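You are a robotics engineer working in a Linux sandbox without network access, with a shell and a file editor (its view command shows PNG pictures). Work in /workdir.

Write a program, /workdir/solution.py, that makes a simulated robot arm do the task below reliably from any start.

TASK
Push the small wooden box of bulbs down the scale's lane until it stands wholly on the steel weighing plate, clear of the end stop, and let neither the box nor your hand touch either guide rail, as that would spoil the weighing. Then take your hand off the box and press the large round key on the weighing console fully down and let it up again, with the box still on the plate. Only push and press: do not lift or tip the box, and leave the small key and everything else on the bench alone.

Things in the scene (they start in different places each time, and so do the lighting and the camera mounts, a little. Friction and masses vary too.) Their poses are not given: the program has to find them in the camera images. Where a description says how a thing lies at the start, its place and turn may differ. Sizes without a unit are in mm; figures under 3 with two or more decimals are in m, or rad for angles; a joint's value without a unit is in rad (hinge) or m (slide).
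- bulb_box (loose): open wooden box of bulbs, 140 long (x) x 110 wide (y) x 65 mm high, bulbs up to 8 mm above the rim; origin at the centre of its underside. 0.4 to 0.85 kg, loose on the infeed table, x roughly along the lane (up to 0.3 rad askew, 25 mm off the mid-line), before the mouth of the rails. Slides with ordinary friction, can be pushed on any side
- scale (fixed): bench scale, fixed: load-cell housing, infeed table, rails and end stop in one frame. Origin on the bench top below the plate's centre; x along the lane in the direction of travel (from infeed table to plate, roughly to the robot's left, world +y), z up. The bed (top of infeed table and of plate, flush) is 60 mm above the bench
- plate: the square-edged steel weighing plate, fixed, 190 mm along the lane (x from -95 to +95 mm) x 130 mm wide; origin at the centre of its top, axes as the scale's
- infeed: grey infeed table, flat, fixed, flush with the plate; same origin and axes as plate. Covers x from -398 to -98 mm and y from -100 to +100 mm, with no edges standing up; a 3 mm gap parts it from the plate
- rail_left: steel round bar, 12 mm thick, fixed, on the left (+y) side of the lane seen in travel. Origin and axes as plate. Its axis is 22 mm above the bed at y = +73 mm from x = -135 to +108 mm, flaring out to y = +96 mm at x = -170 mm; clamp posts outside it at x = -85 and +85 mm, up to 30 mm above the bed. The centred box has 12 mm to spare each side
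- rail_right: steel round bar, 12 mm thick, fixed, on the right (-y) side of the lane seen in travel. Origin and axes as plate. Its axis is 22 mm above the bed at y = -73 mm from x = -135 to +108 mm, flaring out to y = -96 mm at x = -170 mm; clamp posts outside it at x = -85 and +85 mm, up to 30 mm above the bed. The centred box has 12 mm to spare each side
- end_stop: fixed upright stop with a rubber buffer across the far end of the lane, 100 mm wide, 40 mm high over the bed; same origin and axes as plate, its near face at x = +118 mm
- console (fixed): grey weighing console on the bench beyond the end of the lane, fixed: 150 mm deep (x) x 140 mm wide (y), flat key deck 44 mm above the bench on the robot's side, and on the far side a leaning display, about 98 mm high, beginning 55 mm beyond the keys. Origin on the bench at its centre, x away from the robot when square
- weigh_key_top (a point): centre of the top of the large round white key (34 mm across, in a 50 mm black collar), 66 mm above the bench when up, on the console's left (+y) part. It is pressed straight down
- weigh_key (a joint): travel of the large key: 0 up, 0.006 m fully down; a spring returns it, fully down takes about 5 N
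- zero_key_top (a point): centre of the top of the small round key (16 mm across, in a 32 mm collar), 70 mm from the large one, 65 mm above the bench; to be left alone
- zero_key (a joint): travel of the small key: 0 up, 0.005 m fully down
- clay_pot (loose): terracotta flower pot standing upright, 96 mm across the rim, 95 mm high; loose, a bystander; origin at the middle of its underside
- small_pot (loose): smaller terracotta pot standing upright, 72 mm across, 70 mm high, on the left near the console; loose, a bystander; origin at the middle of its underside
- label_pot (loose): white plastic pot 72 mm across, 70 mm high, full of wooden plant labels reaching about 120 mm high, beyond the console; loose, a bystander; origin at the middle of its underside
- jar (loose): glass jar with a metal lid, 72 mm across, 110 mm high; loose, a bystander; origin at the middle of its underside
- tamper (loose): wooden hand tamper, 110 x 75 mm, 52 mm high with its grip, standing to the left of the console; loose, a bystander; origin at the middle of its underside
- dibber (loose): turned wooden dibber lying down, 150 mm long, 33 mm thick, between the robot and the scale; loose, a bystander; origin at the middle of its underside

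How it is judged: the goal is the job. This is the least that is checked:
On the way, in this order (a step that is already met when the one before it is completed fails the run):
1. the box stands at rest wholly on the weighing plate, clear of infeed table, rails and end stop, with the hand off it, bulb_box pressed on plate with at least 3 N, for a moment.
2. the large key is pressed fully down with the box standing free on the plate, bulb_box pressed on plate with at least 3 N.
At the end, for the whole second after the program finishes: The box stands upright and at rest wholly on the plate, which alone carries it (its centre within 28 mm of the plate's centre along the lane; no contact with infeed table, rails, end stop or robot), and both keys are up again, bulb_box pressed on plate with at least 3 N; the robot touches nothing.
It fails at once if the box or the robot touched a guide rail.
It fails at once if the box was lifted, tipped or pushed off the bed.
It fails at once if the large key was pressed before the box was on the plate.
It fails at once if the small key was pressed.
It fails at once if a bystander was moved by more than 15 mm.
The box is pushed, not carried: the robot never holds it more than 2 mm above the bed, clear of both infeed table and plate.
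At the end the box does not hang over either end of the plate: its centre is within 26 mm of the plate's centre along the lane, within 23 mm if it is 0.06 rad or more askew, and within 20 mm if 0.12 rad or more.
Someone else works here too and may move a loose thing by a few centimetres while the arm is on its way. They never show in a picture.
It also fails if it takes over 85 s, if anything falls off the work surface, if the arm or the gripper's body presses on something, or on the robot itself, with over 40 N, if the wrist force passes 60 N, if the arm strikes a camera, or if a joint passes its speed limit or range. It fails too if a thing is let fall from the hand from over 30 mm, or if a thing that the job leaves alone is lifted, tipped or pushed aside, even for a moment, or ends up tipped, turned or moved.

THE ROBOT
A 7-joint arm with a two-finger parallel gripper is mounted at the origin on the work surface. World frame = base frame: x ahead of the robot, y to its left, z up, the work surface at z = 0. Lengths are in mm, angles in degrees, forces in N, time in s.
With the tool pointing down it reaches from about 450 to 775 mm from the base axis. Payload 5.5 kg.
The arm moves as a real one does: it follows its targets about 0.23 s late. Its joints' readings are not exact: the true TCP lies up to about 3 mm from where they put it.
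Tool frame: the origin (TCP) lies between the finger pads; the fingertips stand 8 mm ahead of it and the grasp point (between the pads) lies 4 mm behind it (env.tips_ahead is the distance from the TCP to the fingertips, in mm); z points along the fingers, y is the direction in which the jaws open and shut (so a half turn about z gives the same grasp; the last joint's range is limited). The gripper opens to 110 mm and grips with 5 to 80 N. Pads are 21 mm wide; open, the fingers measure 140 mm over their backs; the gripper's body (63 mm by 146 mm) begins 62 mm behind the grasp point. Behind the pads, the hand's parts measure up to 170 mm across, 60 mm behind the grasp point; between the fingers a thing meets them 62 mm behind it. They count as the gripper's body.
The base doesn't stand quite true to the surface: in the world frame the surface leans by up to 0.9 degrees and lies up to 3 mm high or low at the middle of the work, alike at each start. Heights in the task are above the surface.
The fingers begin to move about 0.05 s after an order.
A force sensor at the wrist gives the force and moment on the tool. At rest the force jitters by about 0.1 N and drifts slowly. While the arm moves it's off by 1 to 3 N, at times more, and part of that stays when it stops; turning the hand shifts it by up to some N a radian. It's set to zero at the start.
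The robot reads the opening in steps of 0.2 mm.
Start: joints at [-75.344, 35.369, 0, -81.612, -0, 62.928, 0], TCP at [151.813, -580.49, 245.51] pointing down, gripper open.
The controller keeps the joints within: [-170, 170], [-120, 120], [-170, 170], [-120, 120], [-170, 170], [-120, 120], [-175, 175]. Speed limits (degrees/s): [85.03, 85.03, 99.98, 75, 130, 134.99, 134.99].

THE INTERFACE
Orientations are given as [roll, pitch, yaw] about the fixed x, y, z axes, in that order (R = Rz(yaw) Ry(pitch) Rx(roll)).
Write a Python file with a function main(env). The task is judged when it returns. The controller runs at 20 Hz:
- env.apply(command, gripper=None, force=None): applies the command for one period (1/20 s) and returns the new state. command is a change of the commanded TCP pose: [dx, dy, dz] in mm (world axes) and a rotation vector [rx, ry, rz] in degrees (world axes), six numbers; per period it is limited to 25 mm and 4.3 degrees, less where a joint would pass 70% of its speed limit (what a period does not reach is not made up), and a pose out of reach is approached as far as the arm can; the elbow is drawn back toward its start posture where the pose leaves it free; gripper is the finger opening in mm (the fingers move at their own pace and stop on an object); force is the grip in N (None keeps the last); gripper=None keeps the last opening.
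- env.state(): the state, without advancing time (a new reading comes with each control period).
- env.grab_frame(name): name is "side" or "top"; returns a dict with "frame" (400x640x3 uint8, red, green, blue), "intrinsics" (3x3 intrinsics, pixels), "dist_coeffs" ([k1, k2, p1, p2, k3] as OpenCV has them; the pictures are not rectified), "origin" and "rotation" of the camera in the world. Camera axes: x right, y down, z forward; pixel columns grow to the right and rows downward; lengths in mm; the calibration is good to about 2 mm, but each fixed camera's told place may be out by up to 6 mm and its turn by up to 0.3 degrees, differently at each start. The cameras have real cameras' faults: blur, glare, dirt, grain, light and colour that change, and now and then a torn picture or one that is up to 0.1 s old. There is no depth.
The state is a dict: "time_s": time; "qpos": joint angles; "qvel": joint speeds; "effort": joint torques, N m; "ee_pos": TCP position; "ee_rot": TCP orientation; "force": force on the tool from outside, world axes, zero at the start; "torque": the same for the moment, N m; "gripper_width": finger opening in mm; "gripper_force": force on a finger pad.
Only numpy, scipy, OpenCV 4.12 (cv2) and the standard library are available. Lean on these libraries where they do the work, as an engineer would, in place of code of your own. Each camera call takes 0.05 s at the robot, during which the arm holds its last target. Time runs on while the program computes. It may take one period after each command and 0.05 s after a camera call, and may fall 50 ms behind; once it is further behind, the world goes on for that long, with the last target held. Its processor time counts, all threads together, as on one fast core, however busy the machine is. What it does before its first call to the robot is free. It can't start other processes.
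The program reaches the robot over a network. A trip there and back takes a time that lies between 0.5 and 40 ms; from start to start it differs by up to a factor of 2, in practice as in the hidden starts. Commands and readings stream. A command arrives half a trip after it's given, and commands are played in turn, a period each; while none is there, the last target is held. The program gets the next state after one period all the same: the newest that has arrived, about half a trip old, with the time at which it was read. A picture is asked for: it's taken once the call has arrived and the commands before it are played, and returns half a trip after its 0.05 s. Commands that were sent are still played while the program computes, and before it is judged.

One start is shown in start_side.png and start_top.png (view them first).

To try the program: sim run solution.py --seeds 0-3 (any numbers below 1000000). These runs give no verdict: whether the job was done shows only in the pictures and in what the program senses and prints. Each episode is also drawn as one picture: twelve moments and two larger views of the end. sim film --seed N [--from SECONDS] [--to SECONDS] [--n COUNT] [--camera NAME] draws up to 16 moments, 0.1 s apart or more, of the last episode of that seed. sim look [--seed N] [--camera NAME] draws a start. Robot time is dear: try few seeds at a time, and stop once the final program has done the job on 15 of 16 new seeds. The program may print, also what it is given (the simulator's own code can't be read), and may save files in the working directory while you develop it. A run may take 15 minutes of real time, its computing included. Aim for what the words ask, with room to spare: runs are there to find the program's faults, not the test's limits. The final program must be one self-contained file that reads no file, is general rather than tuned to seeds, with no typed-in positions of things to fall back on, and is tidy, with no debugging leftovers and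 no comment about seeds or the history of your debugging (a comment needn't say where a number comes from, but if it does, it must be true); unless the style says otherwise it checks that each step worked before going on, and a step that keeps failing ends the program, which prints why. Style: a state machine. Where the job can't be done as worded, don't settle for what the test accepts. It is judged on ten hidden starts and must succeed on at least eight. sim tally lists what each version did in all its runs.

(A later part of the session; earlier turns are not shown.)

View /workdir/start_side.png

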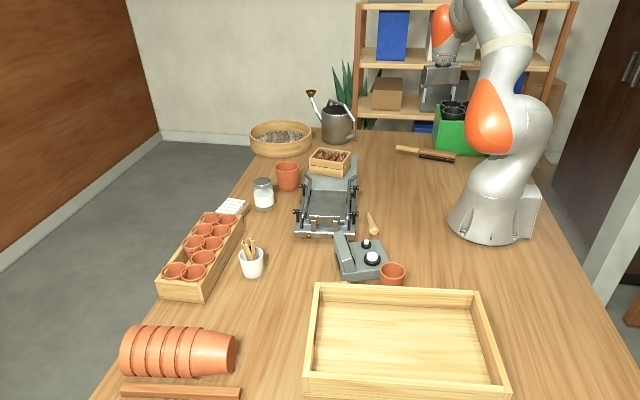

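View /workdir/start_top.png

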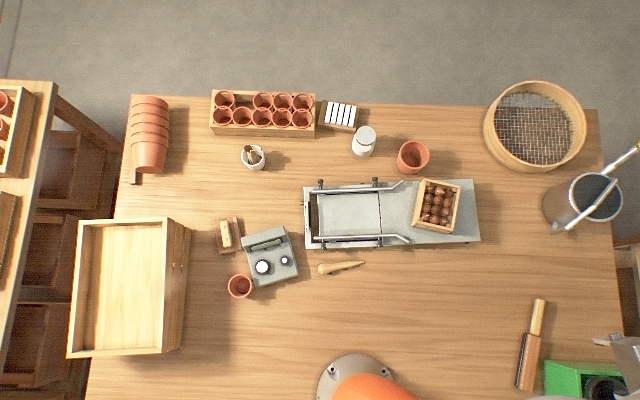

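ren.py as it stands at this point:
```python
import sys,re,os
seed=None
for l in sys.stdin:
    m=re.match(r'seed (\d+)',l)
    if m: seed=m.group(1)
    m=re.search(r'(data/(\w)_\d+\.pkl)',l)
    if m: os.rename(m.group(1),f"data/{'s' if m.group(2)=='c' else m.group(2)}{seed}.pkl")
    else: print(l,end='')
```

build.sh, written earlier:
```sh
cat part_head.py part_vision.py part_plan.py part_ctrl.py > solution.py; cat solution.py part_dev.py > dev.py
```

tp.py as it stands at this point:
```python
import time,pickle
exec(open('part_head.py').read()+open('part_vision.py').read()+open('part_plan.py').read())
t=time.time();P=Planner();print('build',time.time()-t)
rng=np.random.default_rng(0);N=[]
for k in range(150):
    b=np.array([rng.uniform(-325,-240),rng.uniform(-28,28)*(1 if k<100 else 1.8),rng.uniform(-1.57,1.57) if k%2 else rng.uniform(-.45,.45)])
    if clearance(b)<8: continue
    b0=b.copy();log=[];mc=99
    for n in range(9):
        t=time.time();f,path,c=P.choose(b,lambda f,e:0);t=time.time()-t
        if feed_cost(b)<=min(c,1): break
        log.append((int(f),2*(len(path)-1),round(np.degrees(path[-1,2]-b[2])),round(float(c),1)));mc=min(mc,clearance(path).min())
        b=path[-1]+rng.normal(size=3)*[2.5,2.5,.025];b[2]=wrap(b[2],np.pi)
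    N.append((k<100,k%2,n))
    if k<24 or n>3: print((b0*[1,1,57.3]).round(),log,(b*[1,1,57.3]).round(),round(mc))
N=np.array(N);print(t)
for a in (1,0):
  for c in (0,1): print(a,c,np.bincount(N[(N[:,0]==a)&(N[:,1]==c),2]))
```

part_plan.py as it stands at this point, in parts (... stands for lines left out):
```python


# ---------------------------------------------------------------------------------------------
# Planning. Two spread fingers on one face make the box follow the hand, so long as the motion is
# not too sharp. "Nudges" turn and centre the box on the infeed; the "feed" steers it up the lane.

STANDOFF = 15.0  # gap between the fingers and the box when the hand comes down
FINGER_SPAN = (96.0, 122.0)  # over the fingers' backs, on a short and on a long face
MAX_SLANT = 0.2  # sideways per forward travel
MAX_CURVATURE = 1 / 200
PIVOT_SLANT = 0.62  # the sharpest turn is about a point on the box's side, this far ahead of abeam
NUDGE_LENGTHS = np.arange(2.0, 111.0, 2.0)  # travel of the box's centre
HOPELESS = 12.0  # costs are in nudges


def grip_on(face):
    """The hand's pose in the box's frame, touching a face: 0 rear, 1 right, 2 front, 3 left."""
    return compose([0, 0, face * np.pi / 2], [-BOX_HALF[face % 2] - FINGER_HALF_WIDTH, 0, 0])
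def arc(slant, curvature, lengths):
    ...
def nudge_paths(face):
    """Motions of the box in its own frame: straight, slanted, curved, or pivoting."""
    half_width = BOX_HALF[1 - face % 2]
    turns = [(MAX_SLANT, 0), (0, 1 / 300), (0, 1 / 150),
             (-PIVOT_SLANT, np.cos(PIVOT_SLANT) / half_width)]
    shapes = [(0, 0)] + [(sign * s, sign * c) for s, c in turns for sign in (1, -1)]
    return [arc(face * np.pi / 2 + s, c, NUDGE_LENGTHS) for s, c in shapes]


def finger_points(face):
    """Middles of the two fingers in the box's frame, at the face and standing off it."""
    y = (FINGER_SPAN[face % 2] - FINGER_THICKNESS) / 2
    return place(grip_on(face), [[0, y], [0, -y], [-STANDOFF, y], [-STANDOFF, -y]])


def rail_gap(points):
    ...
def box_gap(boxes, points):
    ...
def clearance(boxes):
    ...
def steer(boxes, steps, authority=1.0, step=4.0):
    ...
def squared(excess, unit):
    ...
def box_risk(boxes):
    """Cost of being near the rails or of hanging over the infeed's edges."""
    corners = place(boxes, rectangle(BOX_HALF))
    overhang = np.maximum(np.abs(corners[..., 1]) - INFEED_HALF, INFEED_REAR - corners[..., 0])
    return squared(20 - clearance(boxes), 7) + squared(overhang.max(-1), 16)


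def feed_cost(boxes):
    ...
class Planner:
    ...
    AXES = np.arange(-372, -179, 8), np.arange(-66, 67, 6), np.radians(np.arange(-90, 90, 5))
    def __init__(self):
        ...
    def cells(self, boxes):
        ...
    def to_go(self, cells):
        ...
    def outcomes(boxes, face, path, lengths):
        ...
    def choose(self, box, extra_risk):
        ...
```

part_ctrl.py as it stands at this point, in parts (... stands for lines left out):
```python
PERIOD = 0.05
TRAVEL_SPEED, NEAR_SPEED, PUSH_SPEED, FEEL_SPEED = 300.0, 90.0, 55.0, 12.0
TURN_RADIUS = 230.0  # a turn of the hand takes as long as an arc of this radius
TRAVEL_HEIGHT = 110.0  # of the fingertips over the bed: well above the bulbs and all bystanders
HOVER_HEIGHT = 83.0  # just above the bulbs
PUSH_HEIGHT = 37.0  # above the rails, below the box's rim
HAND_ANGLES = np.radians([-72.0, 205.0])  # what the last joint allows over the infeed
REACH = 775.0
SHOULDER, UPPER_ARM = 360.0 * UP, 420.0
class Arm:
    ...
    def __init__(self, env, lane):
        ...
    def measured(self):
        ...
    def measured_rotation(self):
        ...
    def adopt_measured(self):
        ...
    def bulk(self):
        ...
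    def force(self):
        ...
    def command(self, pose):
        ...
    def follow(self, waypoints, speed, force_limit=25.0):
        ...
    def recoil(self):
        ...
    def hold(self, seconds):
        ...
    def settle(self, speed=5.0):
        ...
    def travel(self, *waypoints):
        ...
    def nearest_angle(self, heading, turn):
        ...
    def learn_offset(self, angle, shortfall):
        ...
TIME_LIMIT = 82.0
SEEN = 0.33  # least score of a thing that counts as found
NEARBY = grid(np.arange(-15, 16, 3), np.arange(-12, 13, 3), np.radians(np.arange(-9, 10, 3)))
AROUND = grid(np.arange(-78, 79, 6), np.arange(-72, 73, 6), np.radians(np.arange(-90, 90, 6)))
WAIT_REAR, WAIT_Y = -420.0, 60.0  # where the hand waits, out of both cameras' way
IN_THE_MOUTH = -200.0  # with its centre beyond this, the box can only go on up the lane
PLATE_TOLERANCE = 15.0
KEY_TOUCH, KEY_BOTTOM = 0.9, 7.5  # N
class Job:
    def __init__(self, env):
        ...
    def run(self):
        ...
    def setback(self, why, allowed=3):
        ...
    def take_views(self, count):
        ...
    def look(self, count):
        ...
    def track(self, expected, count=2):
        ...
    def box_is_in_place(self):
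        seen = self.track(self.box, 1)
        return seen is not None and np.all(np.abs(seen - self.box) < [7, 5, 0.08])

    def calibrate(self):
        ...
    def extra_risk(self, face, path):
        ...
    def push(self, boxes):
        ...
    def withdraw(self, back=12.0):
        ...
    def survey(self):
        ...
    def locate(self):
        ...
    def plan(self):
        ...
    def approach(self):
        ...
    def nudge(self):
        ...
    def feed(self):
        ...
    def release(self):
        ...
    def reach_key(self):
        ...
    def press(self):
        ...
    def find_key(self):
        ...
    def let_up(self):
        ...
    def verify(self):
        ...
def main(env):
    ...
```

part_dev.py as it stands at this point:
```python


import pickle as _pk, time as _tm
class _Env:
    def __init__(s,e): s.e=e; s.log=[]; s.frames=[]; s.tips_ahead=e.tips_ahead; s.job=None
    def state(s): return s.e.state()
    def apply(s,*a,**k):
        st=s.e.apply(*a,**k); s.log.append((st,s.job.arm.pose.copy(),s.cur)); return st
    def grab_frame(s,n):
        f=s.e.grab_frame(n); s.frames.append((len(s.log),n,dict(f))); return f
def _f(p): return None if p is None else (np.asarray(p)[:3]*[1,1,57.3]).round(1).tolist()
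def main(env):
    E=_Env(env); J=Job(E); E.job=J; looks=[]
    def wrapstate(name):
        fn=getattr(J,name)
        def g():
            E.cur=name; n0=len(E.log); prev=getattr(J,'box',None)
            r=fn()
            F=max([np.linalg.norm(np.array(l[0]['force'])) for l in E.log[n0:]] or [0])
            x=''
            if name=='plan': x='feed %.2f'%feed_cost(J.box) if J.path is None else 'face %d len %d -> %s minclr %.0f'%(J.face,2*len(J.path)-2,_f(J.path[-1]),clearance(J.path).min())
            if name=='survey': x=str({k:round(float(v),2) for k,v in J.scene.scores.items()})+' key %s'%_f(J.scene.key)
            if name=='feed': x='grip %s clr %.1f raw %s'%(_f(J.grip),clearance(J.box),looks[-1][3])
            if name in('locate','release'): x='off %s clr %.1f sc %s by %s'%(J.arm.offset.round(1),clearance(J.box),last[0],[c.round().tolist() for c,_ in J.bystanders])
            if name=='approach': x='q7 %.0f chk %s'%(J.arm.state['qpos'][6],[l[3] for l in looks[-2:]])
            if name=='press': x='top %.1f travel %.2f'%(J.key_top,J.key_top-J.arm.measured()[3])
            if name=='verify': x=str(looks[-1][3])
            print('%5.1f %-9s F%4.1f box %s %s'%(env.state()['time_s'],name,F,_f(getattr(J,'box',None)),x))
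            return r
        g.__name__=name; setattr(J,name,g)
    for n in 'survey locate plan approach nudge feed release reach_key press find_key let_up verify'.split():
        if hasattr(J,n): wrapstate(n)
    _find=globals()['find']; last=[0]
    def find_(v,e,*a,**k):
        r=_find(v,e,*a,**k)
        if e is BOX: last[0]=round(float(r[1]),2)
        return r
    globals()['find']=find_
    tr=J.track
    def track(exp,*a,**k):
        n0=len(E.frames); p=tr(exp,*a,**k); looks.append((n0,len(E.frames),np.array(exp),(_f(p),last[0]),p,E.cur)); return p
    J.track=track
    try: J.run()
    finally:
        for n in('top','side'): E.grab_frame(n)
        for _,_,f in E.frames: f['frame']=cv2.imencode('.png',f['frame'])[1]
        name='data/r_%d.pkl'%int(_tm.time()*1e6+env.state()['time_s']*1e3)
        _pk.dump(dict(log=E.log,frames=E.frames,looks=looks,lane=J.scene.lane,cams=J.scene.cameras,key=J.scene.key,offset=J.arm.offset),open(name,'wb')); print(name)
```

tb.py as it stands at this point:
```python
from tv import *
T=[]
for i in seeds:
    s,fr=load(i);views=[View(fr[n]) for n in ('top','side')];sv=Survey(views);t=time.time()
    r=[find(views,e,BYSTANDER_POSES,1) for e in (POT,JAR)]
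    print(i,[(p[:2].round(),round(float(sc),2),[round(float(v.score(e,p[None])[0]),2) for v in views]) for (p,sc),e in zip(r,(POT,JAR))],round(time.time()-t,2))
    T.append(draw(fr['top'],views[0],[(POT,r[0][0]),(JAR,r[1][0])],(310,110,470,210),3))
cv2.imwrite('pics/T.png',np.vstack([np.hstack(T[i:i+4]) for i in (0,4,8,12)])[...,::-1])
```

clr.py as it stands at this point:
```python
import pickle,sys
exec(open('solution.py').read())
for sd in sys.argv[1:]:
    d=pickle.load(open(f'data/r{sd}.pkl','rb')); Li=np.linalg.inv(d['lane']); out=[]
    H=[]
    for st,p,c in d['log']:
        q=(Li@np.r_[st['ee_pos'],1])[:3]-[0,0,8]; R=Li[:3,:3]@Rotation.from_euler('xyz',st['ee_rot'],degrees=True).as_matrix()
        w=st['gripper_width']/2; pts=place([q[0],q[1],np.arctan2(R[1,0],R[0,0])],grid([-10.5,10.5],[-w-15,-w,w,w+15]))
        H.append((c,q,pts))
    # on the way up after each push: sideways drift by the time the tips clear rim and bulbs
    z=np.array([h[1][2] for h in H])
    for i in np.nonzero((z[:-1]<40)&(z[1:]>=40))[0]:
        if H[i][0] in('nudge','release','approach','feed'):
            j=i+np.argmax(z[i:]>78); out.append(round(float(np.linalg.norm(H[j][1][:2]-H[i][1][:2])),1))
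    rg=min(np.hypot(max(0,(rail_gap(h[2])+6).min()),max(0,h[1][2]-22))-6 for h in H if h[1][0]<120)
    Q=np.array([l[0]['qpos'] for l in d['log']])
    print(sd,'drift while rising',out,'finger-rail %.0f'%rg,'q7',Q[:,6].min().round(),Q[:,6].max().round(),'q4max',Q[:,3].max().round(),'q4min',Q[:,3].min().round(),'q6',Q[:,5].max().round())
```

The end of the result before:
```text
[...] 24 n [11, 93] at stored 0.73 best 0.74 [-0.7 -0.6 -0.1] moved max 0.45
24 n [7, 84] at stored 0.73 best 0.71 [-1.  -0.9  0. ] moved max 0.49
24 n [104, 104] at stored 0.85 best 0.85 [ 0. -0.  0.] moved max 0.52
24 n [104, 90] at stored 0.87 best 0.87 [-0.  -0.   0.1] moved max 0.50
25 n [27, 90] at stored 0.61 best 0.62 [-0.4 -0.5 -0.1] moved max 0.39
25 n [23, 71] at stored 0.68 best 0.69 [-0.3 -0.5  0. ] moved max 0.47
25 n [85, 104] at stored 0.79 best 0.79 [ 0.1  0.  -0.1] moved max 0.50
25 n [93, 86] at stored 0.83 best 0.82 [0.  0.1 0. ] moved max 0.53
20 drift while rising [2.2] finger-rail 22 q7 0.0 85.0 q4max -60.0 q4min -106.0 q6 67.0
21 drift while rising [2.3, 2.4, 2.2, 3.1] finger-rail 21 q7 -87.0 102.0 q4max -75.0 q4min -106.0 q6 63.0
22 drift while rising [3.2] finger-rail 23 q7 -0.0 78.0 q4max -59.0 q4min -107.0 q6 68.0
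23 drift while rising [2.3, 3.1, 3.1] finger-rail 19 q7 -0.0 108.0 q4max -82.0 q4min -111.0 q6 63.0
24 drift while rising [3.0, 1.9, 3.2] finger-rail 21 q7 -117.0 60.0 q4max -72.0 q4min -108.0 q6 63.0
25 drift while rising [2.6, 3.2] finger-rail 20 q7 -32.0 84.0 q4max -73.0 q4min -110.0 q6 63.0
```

```bash
cd /workdir; python3 - <<'E'
s=open('part_plan.py').read()
a=s.index('    half_width = BOX_HALF[1 - face % 2]');b=s.index('def finger_points')
s=s[:a]+'''    pivot_curvature = np.cos(PIVOT_SLANT) / BOX_HALF[1 - face % 2]
    turns = [(MAX_SLANT, 0, NUDGE_LENGTHS), (0, 1 / 300, NUDGE_LENGTHS), (0, 1 / 150, NUDGE_LENGTHS),
             (-PIVOT_SLANT, pivot_curvature, np.minimum(NUDGE_LENGTHS, LONGEST_PIVOT[face % 2]))]
    shapes = [(0, 0, NUDGE_LENGTHS)] + [(k * s, k * c, n) for s, c, n in turns for k in (1, -1)]
    return [arc(face * np.pi / 2 + s, c, n) for s, c, n in shapes]


'''+s[b:]
s=s.replace('''NUDGE_LENGTHS =''','''LONGEST_PIVOT = (42.0, 100.0)  # the fingers slip towards the corner, sooner on a short face
NUDGE_LENGTHS =''').replace('(96.0, 122.0)','(92.0, 118.0)').replace('squared(20 - clearance(boxes), 7)','squared(28 - clearance(boxes), 9)')
open('part_plan.py','w').write(s)
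s=open('part_ctrl.py').read()
s=s.replace('''        seen = self.track(self.box, 1)
        return seen is not None and np.all(np.abs(seen - self.box) < [7, 5, 0.08])
''','''        """Whether the box still shows where it was, and not clearly better somewhere else."""
        views = self.look(2)
        here = score(views, BOX, self.box)[0]
        pose, best = find(views, BOX, self.box + SHIFTED, 1)
        return here > SEEN and (best < here + 0.1 or all(np.abs(pose - self.box) < [10, 8, 0.12]))
''')
s=s.replace('''AROUND =''','''SHIFTED = grid(np.arange(-45, 46, 5), np.arange(-44, 45, 4), np.radians(np.arange(-12, 13, 6)))
AROUND =''')
open('part_ctrl.py','w').write(s)
s=open('part_dev.py').read()
s=s.replace("x='q7 %.0f chk %s'%(J.arm.state['qpos'][6],[l[3] for l in looks[-2:]])","x='q7 %.0f chk %s'%(J.arm.state['qpos'][6],chk); chk.clear()")
s=s.replace("looks=[]\n","looks=[]; chk=[]\n",1).replace("        if e is BOX: last[0]=round(float(r[1]),2)\n","        if e is BOX: last[0]=round(float(r[1]),2)\n        if e is BOX and E.cur=='approach': chk.append((_f(r[0]-J.box),last[0],round(float(score(v,BOX,J.box)[0]),2)))\n")
s=s.replace("    try: J.run()","    if 'FAULT' in globals(): FAULT(J)\n    try: J.run()")
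open('part_dev.py','w').write(s)
s=open('tp.py').read()
s=s.replace("b=path[-1]+rng.normal(size=3)*[2.5,2.5,.025];","sl=rng.uniform(0,.2)*(path[-1,2]-b[2])*70; b=compose(path[-1]+[0,0,f*np.pi/2],[0,sl,-f*np.pi/2])+rng.normal(size=3)*[2.5,2.5,.015];MC.append(clearance(b));").replace("N=[]","N=[];MC=[]").replace("feed_cost(b)<=min(c,1)","feed_cost(b)<=min(c,2)").replace("range(150)","range(600)").replace("k<100","k<400").replace("k<24 or ","")+"print(np.sort(MC)[:10].round())\n"
open('tp.py','w').write(s)
E
sh build.sh; export OMP_NUM_THREADS=1 OPENBLAS_NUM_THREADS=1; python3 tp.py > tp.log &
mkdir -p looks; rm -f pics/look_*; time (for i in $(seq 100 199); do for c in top side; do p=$(sim look --seed $i --camera $c | sed 's/picture: //'); mv $p looks/${c}_$i.png; done; done); wait; cat tp.log
cat > rank.py <<'E'
import cv2,numpy as np
T=[]
for c,(x0,y0,x1,y1) in (('top',(200,130,520,300)),('side',(160,130,480,300))):
    R=[]
    for i in range(100,200):
        im=cv2.imread(f'looks/{c}_{i}.png')[y0:y1,x0:x1]; g=cv2.GaussianBlur(im.astype(np.float32),(0,0),1)
        R.append((i,g.mean(),np.abs(cv2.Laplacian(g.mean(2),-1)).mean(),(g[...,2]-g[...,0]).std(),im))
    pick=[r for r in sorted(R,key=lambda r:-r[1])[:4]+sorted(R,key=lambda r:r[1])[:4]+sorted(R,key=lambda r:r[2])[:4]+sorted(R,key=lambda r:r[3])[:4]]
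    for r in pick:
        im=cv2.resize(r[4],None,fx=1.45,fy=1.45);cv2.putText(im,str(r[0]),(5,20),0,.7,(255,0,0),2);T.append(im)
cv2.imwrite('pics/T.png',np.vstack([np.hstack(T[i:i+4]) for i in range(0,32,4)]))
E
python3 rank.py
```

View /workdir/pics/T.png

```text
build 18.967464685440063
0.02347278594970703
1 0 [ 85 113   1]
1 1 [29 77 90  4]
0 0 [30 66  3]
0 1 [ 8 48 42  2]
[14. 18. 19. 21. 21. 22. 22. 23. 23. 23.]

real	9m45.434s
user	0m9.599s
sys	0m2.720s
```

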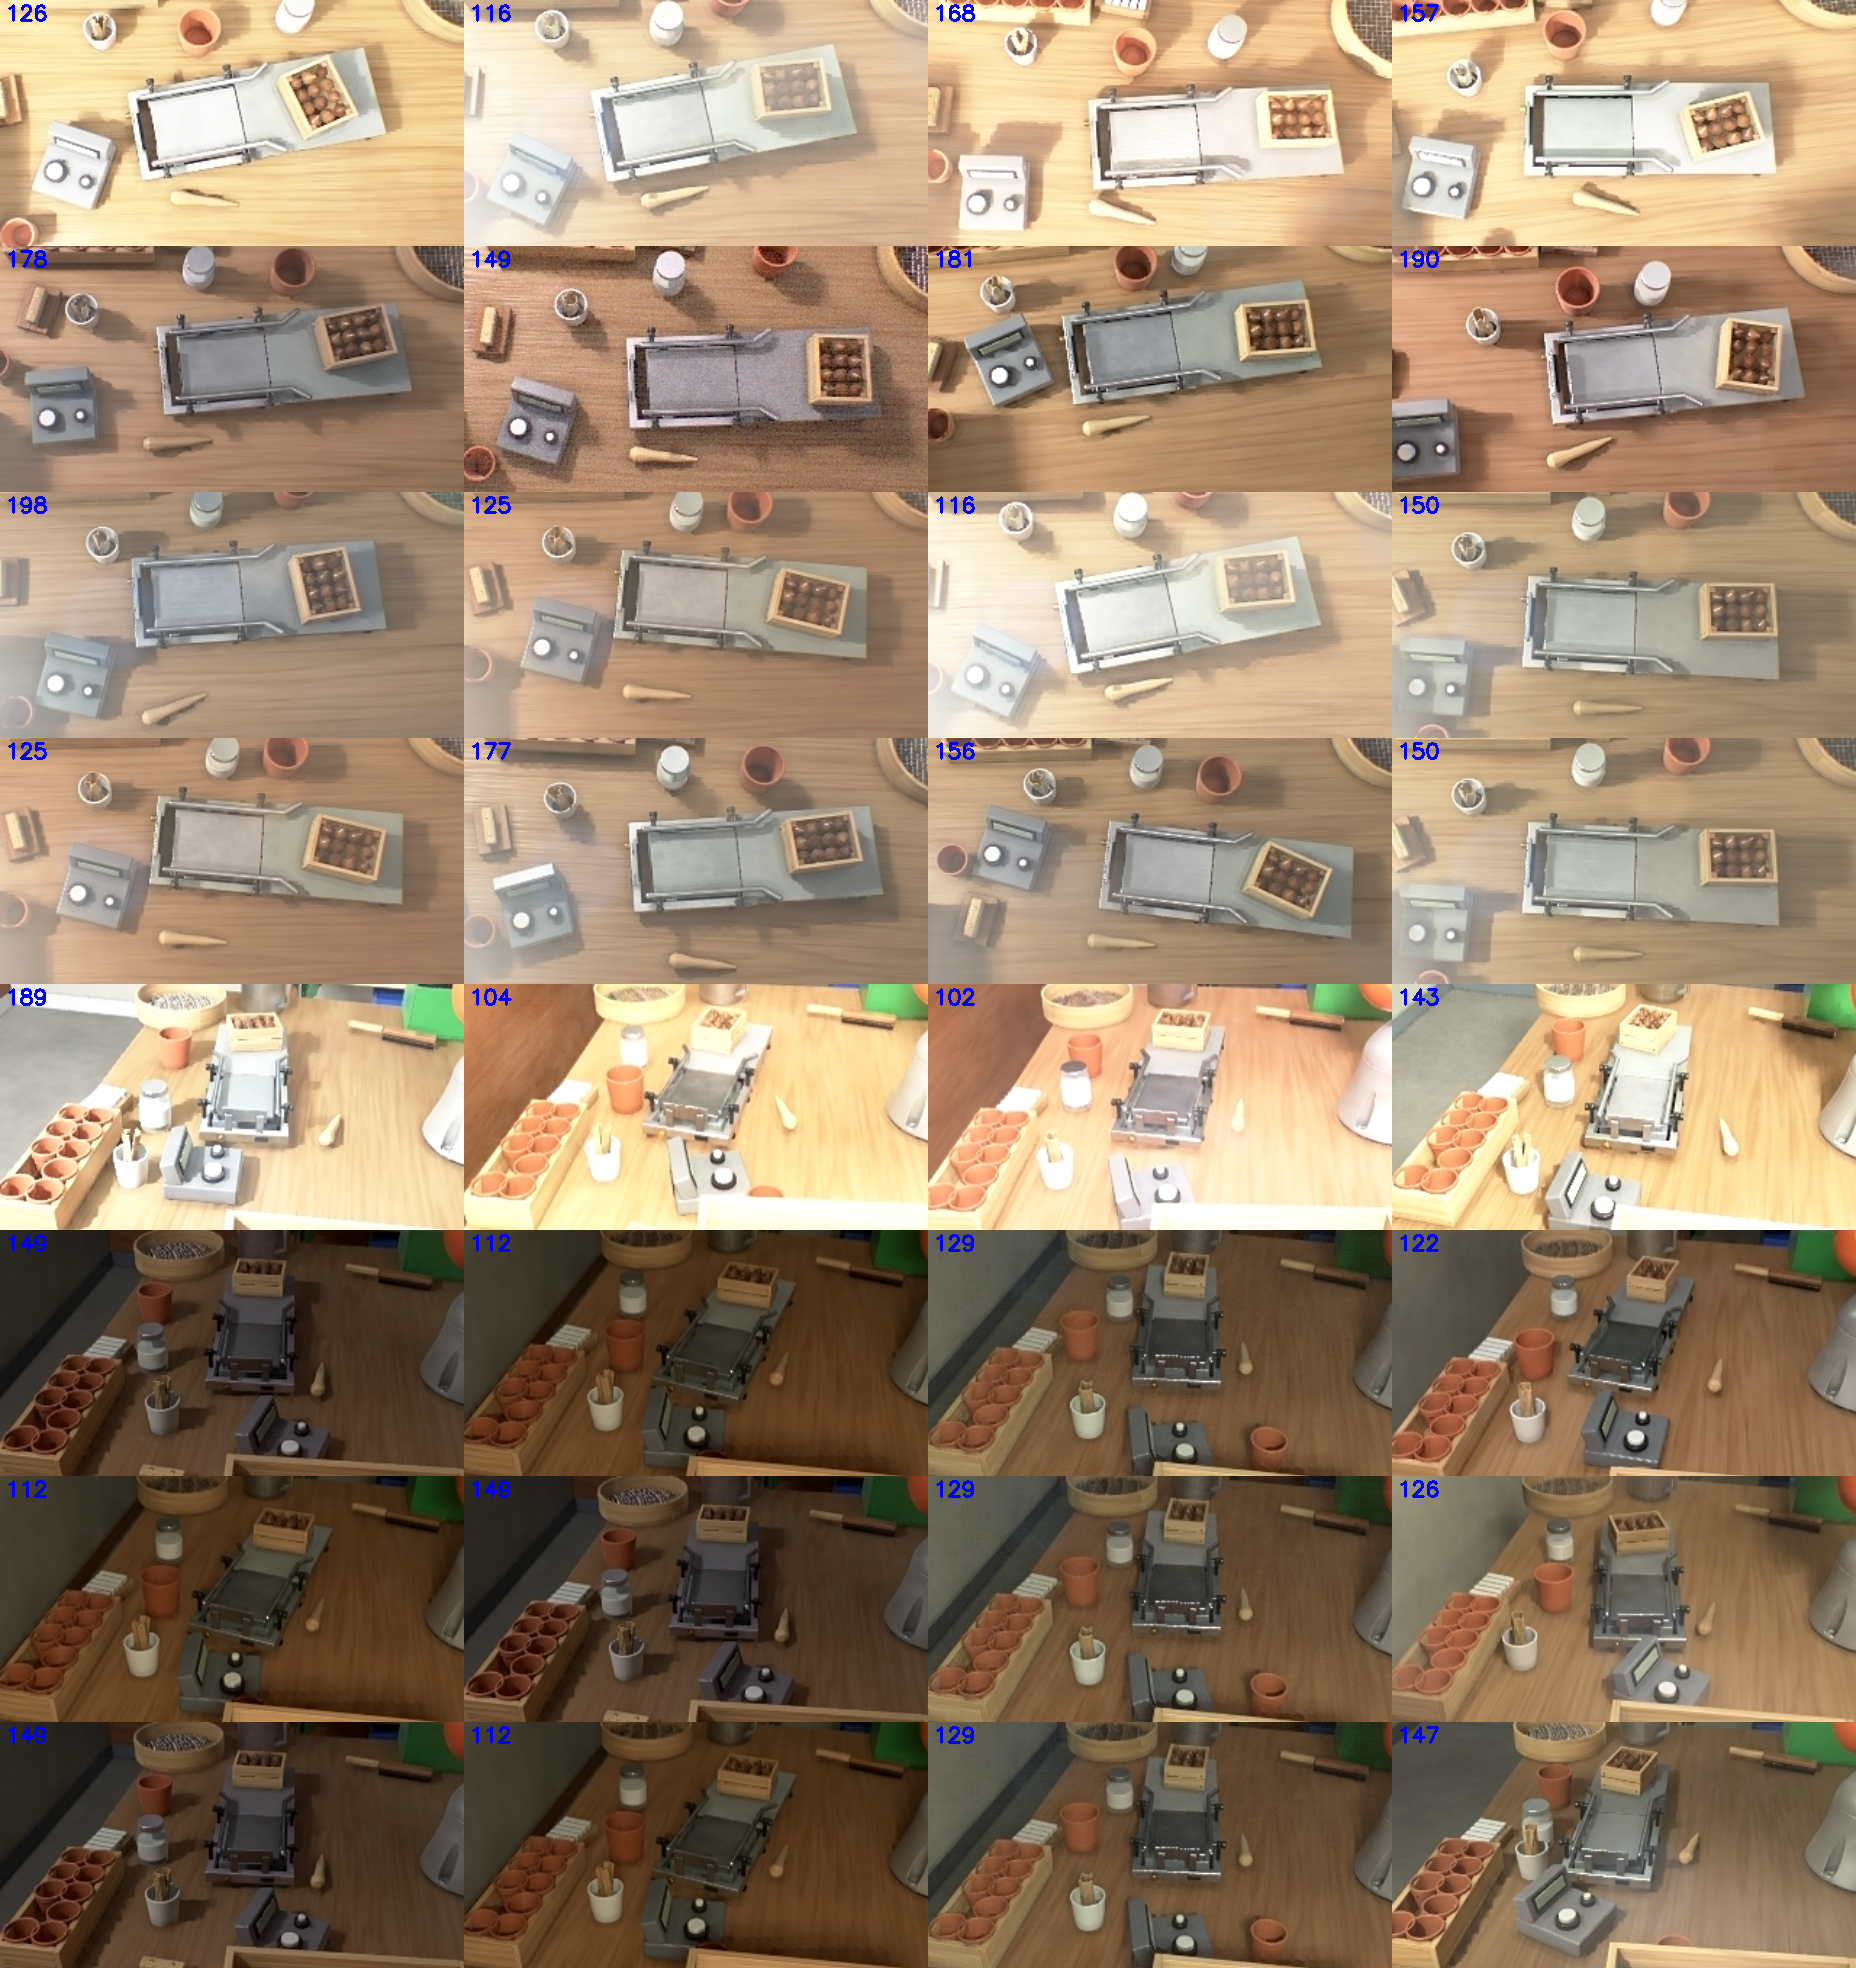

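```bash
cd /workdir; cat dev.py > fault.py; cat >> fault.py <<'E'

def FAULT(J):
    n={'plan':0,'key':0}; plan,inplace,rk=J.plan,J.box_is_in_place,J.reach_key
    def p():
        n['plan']+=1
        if n['plan']==1: J.box=J.box+[-22,14,0.05]; print('INJECT stale box pose')
        r=plan()
        if n['plan']==2:
            J.box=compose(J.box,[24*np.cos(J.face*np.pi/2),24*np.sin(J.face*np.pi/2),0]); print('INJECT fingers over rim, check disabled')
        J.box_is_in_place=(lambda:True) if n['plan']==2 else inplace
        return r
    def k():
        n['key']+=1; true=J.scene.key.copy()
        if n['key']==1: J.scene.key=compose(true,[-33,0,0]); print('INJECT key miss')
        r=rk(); J.scene.key=true; return r
    J.plan,J.reach_key=p,k
E
(for s in 104 116 149 190; do sim run dev.py --seeds $s | python3 ren.py; done; sim run fault.py --seeds 9 | python3 ren.py) > log2; awk '!/ feed  /|| ++n%4==0' log2
```

```text
seed 104: ran (43.48 s, 1.68 s of it while the program computed)
  peaks (forces smoothed over 0.04 s; joint_speed as a share of its limit): {'wrist_N': 14.33, 'joint_speed': 0.54}
  printed:
      3.1 survey    F 3.4 box [-270.4, -26.7, -6.0] {'scale': 0.78, 'box': 0.68, 'keys': 0.78} key [288.7, 126.3, -65.8]
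      3.7 locate    F 0.0 box [-270.4, -26.6, -6.0] off [0. 0.] clr 31.3 sc 0.71 by [[23.0, -185.0], [-170.0, -238.0]]
      3.7 plan      F 0.0 box [-270.4, -26.6, -6.0] face 1 len 22 -> [-269.0, -4.7, -1.8] minclr 31
      9.0 approach  F 3.0 box [-270.4, -26.6, -6.0] q7 -4 chk [([-0.1, -0.2, -0.0], 0.56, 0.56), ([-0.6, -0.2, 0.2], 0.75, 0.76)]
     12.3 nudge     F 2.8 box [-269.0, -4.7, -1.8] 
     12.9 locate    F 0.0 box [-269.1, 1.6, -1.1] off [-0.2 -5. ] clr 43.5 sc 0.71 by [[23.0, -186.0], [-171.0, -238.0]]
     12.9 plan      F 0.0 box [-269.1, 1.6, -1.1] feed 0.00
     18.1 approach  F 3.0 box [-269.1, 1.6, -1.1] q7 65 chk [([-0.2, 0.1, -0.1], 0.72, 0.73), ([-0.0, -0.0, 0.0], 0.75, 0.75)]
     23.6 feed      F 2.6 box [-155.9, 0.2, 0.5] grip [-81.8, -1.8, 0.0] clr 11.1 raw ([-155.9, 0.2, 0.5], 0.74)
     29.7 feed      F 2.5 box [-0.0, 0.1, 0.2] grip [-81.7, -2.0, 0.0] clr 11.6 raw ([-0.0, 0.1, 0.2], 0.71)
     31.8 release   F 2.6 box [0.5, -0.1, 0.5] off [-1.5 -5. ] clr 11.4 sc 0.78 by [[23.0, -186.0], [-171.0, -238.0]]
     34.4 reach_key F 3.7 box [0.5, -0.1, 0.5] 
     38.9 press     F14.3 box [0.5, -0.1, 0.5] top 6.5 travel 6.50
     41.0 let_up    F14.5 box [0.5, -0.1, 0.5] 
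     41.4 verify    F 0.0 box [0.5, -0.1, 0.5] ([0.3, 0.1, 0.6], 0.77)
    Done: the box is on the plate, and the weigh key was pressed and let up.
seed 104 drawn, picture: /workdir/pics/film_29_104.png
1 run
seed 116: ran (34.47 s, 1.82 s of it while the program computed)
  peaks (forces smoothed over 0.04 s; joint_speed as a share of its limit): {'wrist_N': 14.88, 'joint_speed': 0.35}
  printed:
      3.7 survey    F 2.9 box [-270.3, -12.0, -5.4] {'scale': 0.86, 'box': 0.81, 'keys': 0.74} key [333.6, 65.5, -125.6]
      4.4 locate    F 0.0 box [-270.3, -11.9, -5.3] off [0. 0.] clr 36.4 sc 0.82 by [[-205.0, -260.0], [-53.0, -214.0]]
      4.4 plan      F 0.0 box [-270.3, -11.9, -5.3] feed 0.00
      9.0 approach  F 3.4 box [-270.3, -11.9, -5.3] q7 60 chk [([0.1, -0.1, -0.0], 0.8, 0.79), ([0.1, -0.2, 0.1], 0.81, 0.81)]
     14.5 feed      F 2.0 box [-155.5, 0.0, 0.5] grip [-84.3, -0.7, 0.0] clr 11.4 raw ([-155.5, 0.0, 0.5], 0.89)
     20.5 feed      F 2.3 box [1.4, 0.1, 0.2] grip [-85.2, -0.7, 0.0] clr 11.7 raw ([1.4, 0.1, 0.2], 0.85)
     22.6 release   F 3.7 box [1.3, -0.2, 0.6] off [-3.7 -0. ] clr 11.1 sc 0.85 by [[-205.0, -260.0], [-53.0, -214.0]]
     25.2 reach_key F 5.7 box [1.3, -0.2, 0.6] 
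     30.1 press     F14.7 box [1.3, -0.2, 0.6] top 4.4 travel 6.57
     32.1 let_up    F14.8 box [1.3, -0.2, 0.6] 
     32.5 verify    F 0.0 box [1.3, -0.2, 0.6] ([1.4, -0.2, 0.5], 0.85)
    Done: the box is on the plate, and the weigh key was pressed and let up.
seed 116 drawn, picture: /workdir/pics/film_30_116.png
1 run
seed 149: ran (58.12 s, 1.88 s of it while the program computed)
  peaks (forces smoothed over 0.04 s; joint_speed as a share of its limit): {'wrist_N': 14.82, 'joint_speed': 0.54}
  printed:
      3.3 survey    F 2.7 box [-304.7, 0.7, 86.6] {'scale': 0.74, 'box': 0.84, 'keys': 0.7} key [374.9, 92.4, -109.2]
      3.8 locate    F 0.0 box [-304.7, 0.7, 86.6] off [0. 0.] clr 74.9 sc 0.83 by [[-201.0, -282.0], [38.0, -241.0]]
      3.8 plan      F 0.0 box [-304.7, 0.7, 86.6] face 3 len 56 -> [-250.7, -12.9, 65.2] minclr 47
      8.2 approach  F 3.0 box [-304.7, 0.7, 86.6] q7 55 chk [([-0.0, 0.1, -0.0], 0.83, 0.83), ([-0.1, 0.1, -0.1], 0.86, 0.86)]
     11.8 nudge     F 3.2 box [-250.7, -12.9, 65.2] 
     12.3 locate    F 0.0 box [-253.9, -12.2, 66.0] off [ 2.3 -1.1] clr 49.7 sc 0.78 by [[-201.0, -282.0], [37.0, -241.0]]
     12.3 plan      F 0.0 box [-253.9, -12.2, 66.0] face 1 len 84 -> [-331.3, 10.6, 10.1] minclr 50
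     18.9 approach  F 3.0 box [-253.9, -12.2, 66.0] q7 -80 chk [([-1.1, 0.2, -0.1], 0.65, 0.65), ([-1.3, 1.2, 1.6], 0.68, 0.7)]
     24.1 nudge     F 3.6 box [-331.3, 10.6, 10.1] 
     24.5 locate    F 0.0 box [-332.7, 14.1, 10.7] off [ 1.4 -4. ] clr 99.1 sc 0.82 by [[-201.0, -282.0], [38.0, -241.0]]
     24.5 plan      F 0.0 box [-332.7, 14.1, 10.7] feed 0.00
     29.7 approach  F 3.0 box [-332.7, 14.1, 10.7] q7 37 chk [([-0.2, 0.0, -0.0], 0.81, 0.81), ([-0.2, 0.0, -0.1], 0.85, 0.85)]
     35.2 feed      F 2.9 box [-222.2, 0.3, 0.4] grip [-80.3, -0.8, 0.0] clr 18.1 raw ([-222.2, 0.3, 0.4], 0.86)
     40.7 feed      F 3.5 box [-90.0, 0.1, 0.6] grip [-80.6, -0.9, 0.0] clr 11.2 raw ([-90.0, 0.1, 0.6], 0.88)
     46.0 release   F 3.3 box [-1.1, -0.3, 0.6] off [ 0.9 -4.2] clr 11.0 sc 0.89 by [[-201.0, -282.0], [38.0, -241.0]]
     48.8 reach_key F 4.6 box [-1.1, -0.3, 0.6] 
     53.6 press     F14.7 box [-1.1, -0.3, 0.6] top 5.1 travel 6.56
     55.6 let_up    F14.9 box [-1.1, -0.3, 0.6] 
     56.0 verify    F 0.0 box [-1.1, -0.3, 0.6] ([-1.1, -0.4, 0.5], 0.89)
    Done: the box is on the plate, and the weigh key was pressed and let up.
seed 149 drawn, picture: /workdir/pics/film_31_149.png
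1 run
seed 190: ran (66.16 s, 2.36 s of it while the program computed)
  peaks (forces smoothed over 0.04 s; joint_speed as a share of its limit): {'wrist_N': 13.96, 'joint_speed': 0.61}
  printed:
      3.2 survey    F 2.9 box [-284.7, 9.7, 76.0] {'scale': 0.79, 'box': 0.74, 'keys': 0.54} key [445.5, 130.5, -89.8]
      3.8 locate    F 0.0 box [-284.7, 9.7, 76.0] off [0. 0.] clr 48.5 sc 0.73 by [[54.0, -181.0], [-111.0, -185.0]]
      3.8 plan      F 0.0 box [-284.7, 9.7, 76.0] face 3 len 42 -> [-245.9, -6.0, 59.9] minclr 44
      8.2 approach  F 3.1 box [-284.7, 9.7, 76.0] q7 68 chk [([0.0, 0.0, 0.0], 0.72, 0.72), ([-0.0, -0.0, -0.1], 0.74, 0.74)]
     11.6 nudge     F 3.8 box [-245.9, -6.0, 59.9] 
     12.1 locate    F 0.0 box [-240.4, -6.9, 60.8] off [-3.6  2.1] clr 44.0 sc 0.81 by [[55.0, -181.0], [-110.0, -186.0]]
     12.1 plan      F 0.0 box [-240.4, -6.9, 60.8] face 1 len 84 -> [-315.4, 23.0, 4.8] minclr 44
     18.5 approach  F 3.1 box [-240.4, -6.9, 60.8] q7 -73 chk [([-1.6, -1.5, -0.8], 0.72, 0.73), ([-1.9, -1.4, 0.1], 0.8, 0.77)]
     23.8 nudge     F 4.1 box [-315.4, 23.0, 4.8] 
     24.2 locate    F 0.0 box [-315.1, 26.4, 5.6] off [-4.6 -0.6] clr 75.1 sc 0.85 by [[54.0, -181.0], [-111.0, -186.0]]
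     24.2 plan      F 0.0 box [-315.1, 26.4, 5.6] face 3 len 16 -> [-316.7, 10.5, 5.6] minclr 75
     29.4 approach  F 4.1 box [-315.1, 26.4, 5.6] q7 -43 chk [([-0.1, 0.0, -0.1], 0.84, 0.84), ([-0.1, 0.0, -0.1], 0.84, 0.84)]
     32.2 nudge     F 3.6 box [-316.7, 10.5, 5.6] 
     32.8 locate    F 0.0 box [-315.6, 11.0, 6.3] off [-4.7 -0.7] clr 79.1 sc 0.85 by [[55.0, -181.0], [-111.0, -185.0]]
     32.8 plan      F 0.0 box [-315.6, 11.0, 6.3] feed 0.00
     38.0 approach  F 1.9 box [-315.6, 11.0, 6.3] q7 44 chk [([-0.1, 0.0, -0.0], 0.85, 0.85), ([-0.1, -0.0, 0.0], 0.89, 0.89)]
     40.9 feed      F 2.6 box [-258.5, 1.8, -0.2] grip [-82.6, -1.2, 0.0] clr 37.1 raw ([-258.5, 1.8, -0.2], 0.88)
     46.1 feed      F 2.5 box [-147.0, 0.2, 0.7] grip [-82.1, -1.4, 0.0] clr 10.9 raw ([-147.0, 0.2, 0.7], 0.89)
     53.2 release   F 3.1 box [-2.7, 0.1, 0.8] off [-5.7 -1. ] clr 11.0 sc 0.88 by [[55.0, -181.0], [-111.0, -185.0]]
     56.3 reach_key F 4.5 box [-2.7, 0.1, 0.8] 
     61.3 press     F13.8 box [-2.7, 0.1, 0.8] top 3.0 travel 6.54
     63.4 let_up    F13.9 box [-2.7, 0.1, 0.8] 
     63.8 verify    F 0.0 box [-2.7, 0.1, 0.8] ([-2.7, 0.4, 0.6], 0.9)
    Done: the box is on the plate, and the weigh key was pressed and let up.
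seed 190 drawn, picture: /workdir/pics/film_32_190.png
1 run
seed 9: ran (54.27 s, 1.73 s of it while the program computed)
  peaks (forces smoothed over 0.04 s; joint_speed as a share of its limit): {'wrist_N': 27.39, 'joint_speed': 0.61}
  printed:
      3.5 survey    F 3.4 box [-275.1, 12.3, 2.2] {'scale': 0.85, 'box': 0.78, 'keys': 0.77} key [303.1, -58.5, -78.1]
      4.0 locate    F 0.0 box [-274.9, 12.4, 2.2] off [0. 0.] clr 39.2 sc 0.77 by [[-225.0, -217.0], [-24.0, -227.0]]
    INJECT stale box pose
      4.0 plan      F 0.0 box [-296.9, 26.4, 5.1] face 3 len 16 -> [-298.7, 10.5, 5.1] minclr 57
    Setback: the box has been moved
      8.0 approach  F 3.2 box [-296.9, 26.4, 5.1] q7 -41 chk [([22.3, -14.2, -2.7], 0.75, 0.08)]
      8.5 locate    F 0.0 box [-274.9, 12.3, 2.2] off [0. 0.] clr 39.3 sc 0.78 by [[-226.0, -217.0], [-23.0, -226.0]]
      8.5 plan      F 0.0 box [-274.9, 12.3, 2.2] feed 0.00
    INJECT fingers over rim, check disabled
    Setback: the fingers landed on something
     13.8 approach  F29.1 box [-250.9, 13.2, 2.2] q7 -128 chk []
     14.3 locate    F 0.0 box [-275.4, 12.6, 2.4] off [0. 0.] clr 39.6 sc 0.78 by [[-226.0, -217.0], [-23.0, -226.0]]
     14.3 plan      F 0.0 box [-275.4, 12.6, 2.4] feed 0.00
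     18.5 approach  F 3.1 box [-275.4, 12.6, 2.4] q7 -127 chk [([0.1, -0.0, -0.0], 0.75, 0.74), ([0.1, 0.0, -0.1], 0.79, 0.79)]
     20.1 feed      F 2.6 box [-242.4, 7.3, -2.1] grip [-86.2, -1.3, 0.0] clr 24.6 raw ([-242.4, 7.3, -2.1], 0.79)
     25.3 feed      F 2.4 box [-131.3, 0.1, 0.8] grip [-86.0, -1.3, 0.0] clr 10.9 raw ([-131.3, 0.1, 0.8], 0.84)
     32.1 release   F 3.1 box [1.1, 0.2, 0.5] off [-4.7  0. ] clr 11.2 sc 0.83 by [[-226.0, -217.0], [-23.0, -226.0]]
    INJECT key miss
     34.7 reach_key F 6.2 box [1.1, 0.2, 0.5] 
    Setback: the key did not go fully down
     39.0 press     F21.1 box [1.1, 0.2, 0.5] top -5.8 travel 0.34
     42.7 find_key  F19.9 box [1.1, 0.2, 0.5] 
     44.9 reach_key F 5.0 box [1.1, 0.2, 0.5] 
     49.8 press     F13.0 box [1.1, 0.2, 0.5] top 4.3 travel 6.51
     51.8 let_up    F13.1 box [1.1, 0.2, 0.5] 
     52.2 verify    F 0.0 box [1.1, 0.2, 0.5] ([1.0, 0.3, 0.5], 0.81)
    Done: the box is on the plate, and the weigh key was pressed and let up.
seed 9 drawn, picture: /workdir/pics/film_33_9.png
1 run
```

```bash
cd /workdir; cat > an2.py <<'E'
import pickle,sys,glob,re
exec(open('solution.py').read())
T=[]
for sd in sorted(int(re.findall(r'\d+',p)[0]) for p in glob.glob('data/r[0-9]*.pkl')):
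    if sd==3: continue
    d=pickle.load(open(f'data/r{sd}.pkl','rb'));V=[]
    for n,cam in zip(('top','side'),d['cams']):
        v=View([dict(f,frame=cv2.imdecode(f['frame'],1)) for _,m,f in d['frames'][:8] if m==n]); v.pose=cam;V.append(v)
    o=[]
    for vs in (V,V[:1],V[1:]):
        far=KEY_POSES[np.linalg.norm(KEY_POSES[:,:2]-d['key'][:2],axis=1)>25]
        p,s=find(vs,LARGE_KEY,far); q,s2=find(vs,KEYS,p*[1,1,0]+CONSOLE_TURNS,1)
        o.append('true %.2f/%.2f rival %.2f/%.2f'%(score(vs,LARGE_KEY,d['key'])[0],score(vs,KEYS,d['key'])[0],s,s2))
    print(sd,' | '.join(o))
    F=[cv2.imdecode(f['frame'],1).astype(np.float32) for _,m,f in d['frames'] if m=='top']
    a=np.mean(F[:4],0).mean(2); b=np.mean(F[-4:],0).mean(2); b*=a.mean()/b.mean()
    T.append(np.dstack([a,b,b])[90:340,150:550].clip(0,255))
T+=[T[0]*0]*(-len(T)%4)
cv2.imwrite('pics/T.png',cv2.resize(np.vstack([np.hstack(T[i:i+4]) for i in range(0,len(T),4)]),None,fx=1.2,fy=1.2))
E
python3 an2.py
```

View /workdir/pics/T.png

```text
9 true 0.76/0.77 rival 0.22/0.22 | true 0.82/0.83 rival 0.27/0.27 | true 0.70/0.70 rival 0.35/0.25
11 true 0.80/0.81 rival 0.16/0.17 | true 0.87/0.88 rival 0.24/0.19 | true 0.73/0.74 rival 0.26/0.20
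12 true 0.68/0.66 rival 0.22/0.23 | true 0.70/0.70 rival 0.32/0.26 | true 0.66/0.63 rival 0.20/0.22
13 true 0.43/0.60 rival 0.22/0.19 | true 0.72/0.76 rival 0.30/0.23 | true 0.15/0.44 rival 0.27/0.21
20 true 0.79/0.79 rival 0.19/0.14 | true 0.85/0.86 rival 0.17/0.14 | true 0.72/0.73 rival 0.29/0.26
21 true 0.79/0.78 rival 0.21/0.18 | true 0.87/0.87 rival 0.40/0.25 | true 0.71/0.70 rival 0.37/0.41
22 true 0.76/0.74 rival 0.15/0.11 | true 0.81/0.77 rival 0.20/0.16 | true 0.72/0.70 rival 0.36/0.29
23 true 0.76/0.79 rival 0.21/0.23 | true 0.85/0.86 rival 0.31/0.25 | true 0.68/0.72 rival 0.31/0.29
24 true 0.79/0.79 rival 0.19/0.15 | true 0.86/0.86 rival 0.41/0.23 | true 0.73/0.73 rival 0.41/0.28
25 true 0.70/0.70 rival 0.17/0.18 | true 0.71/0.71 rival 0.25/0.17 | true 0.68/0.69 rival 0.36/0.22
104 true 0.75/0.78 rival 0.19/0.12 | true 0.88/0.89 rival 0.19/0.18 | true 0.62/0.67 rival 0.32/0.38
116 true 0.66/0.74 rival 0.13/0.19 | true 0.86/0.87 rival 0.31/0.26 | true 0.46/0.60 rival 0.31/0.29
149 true 0.62/0.70 rival 0.19/0.17 | true 0.80/0.82 rival 0.32/0.28 | true 0.44/0.57 rival 0.34/0.22
190 true 0.39/0.54 rival 0.18/0.21 | true 0.76/0.77 rival 0.24/0.21 | true 0.03/0.31 rival 0.32/0.24
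[ WARN:0@17.289] global loadsave.cpp:1063 imwrite_ Unsupported depth image for selected encoder is fallbacked to CV_8U.
```

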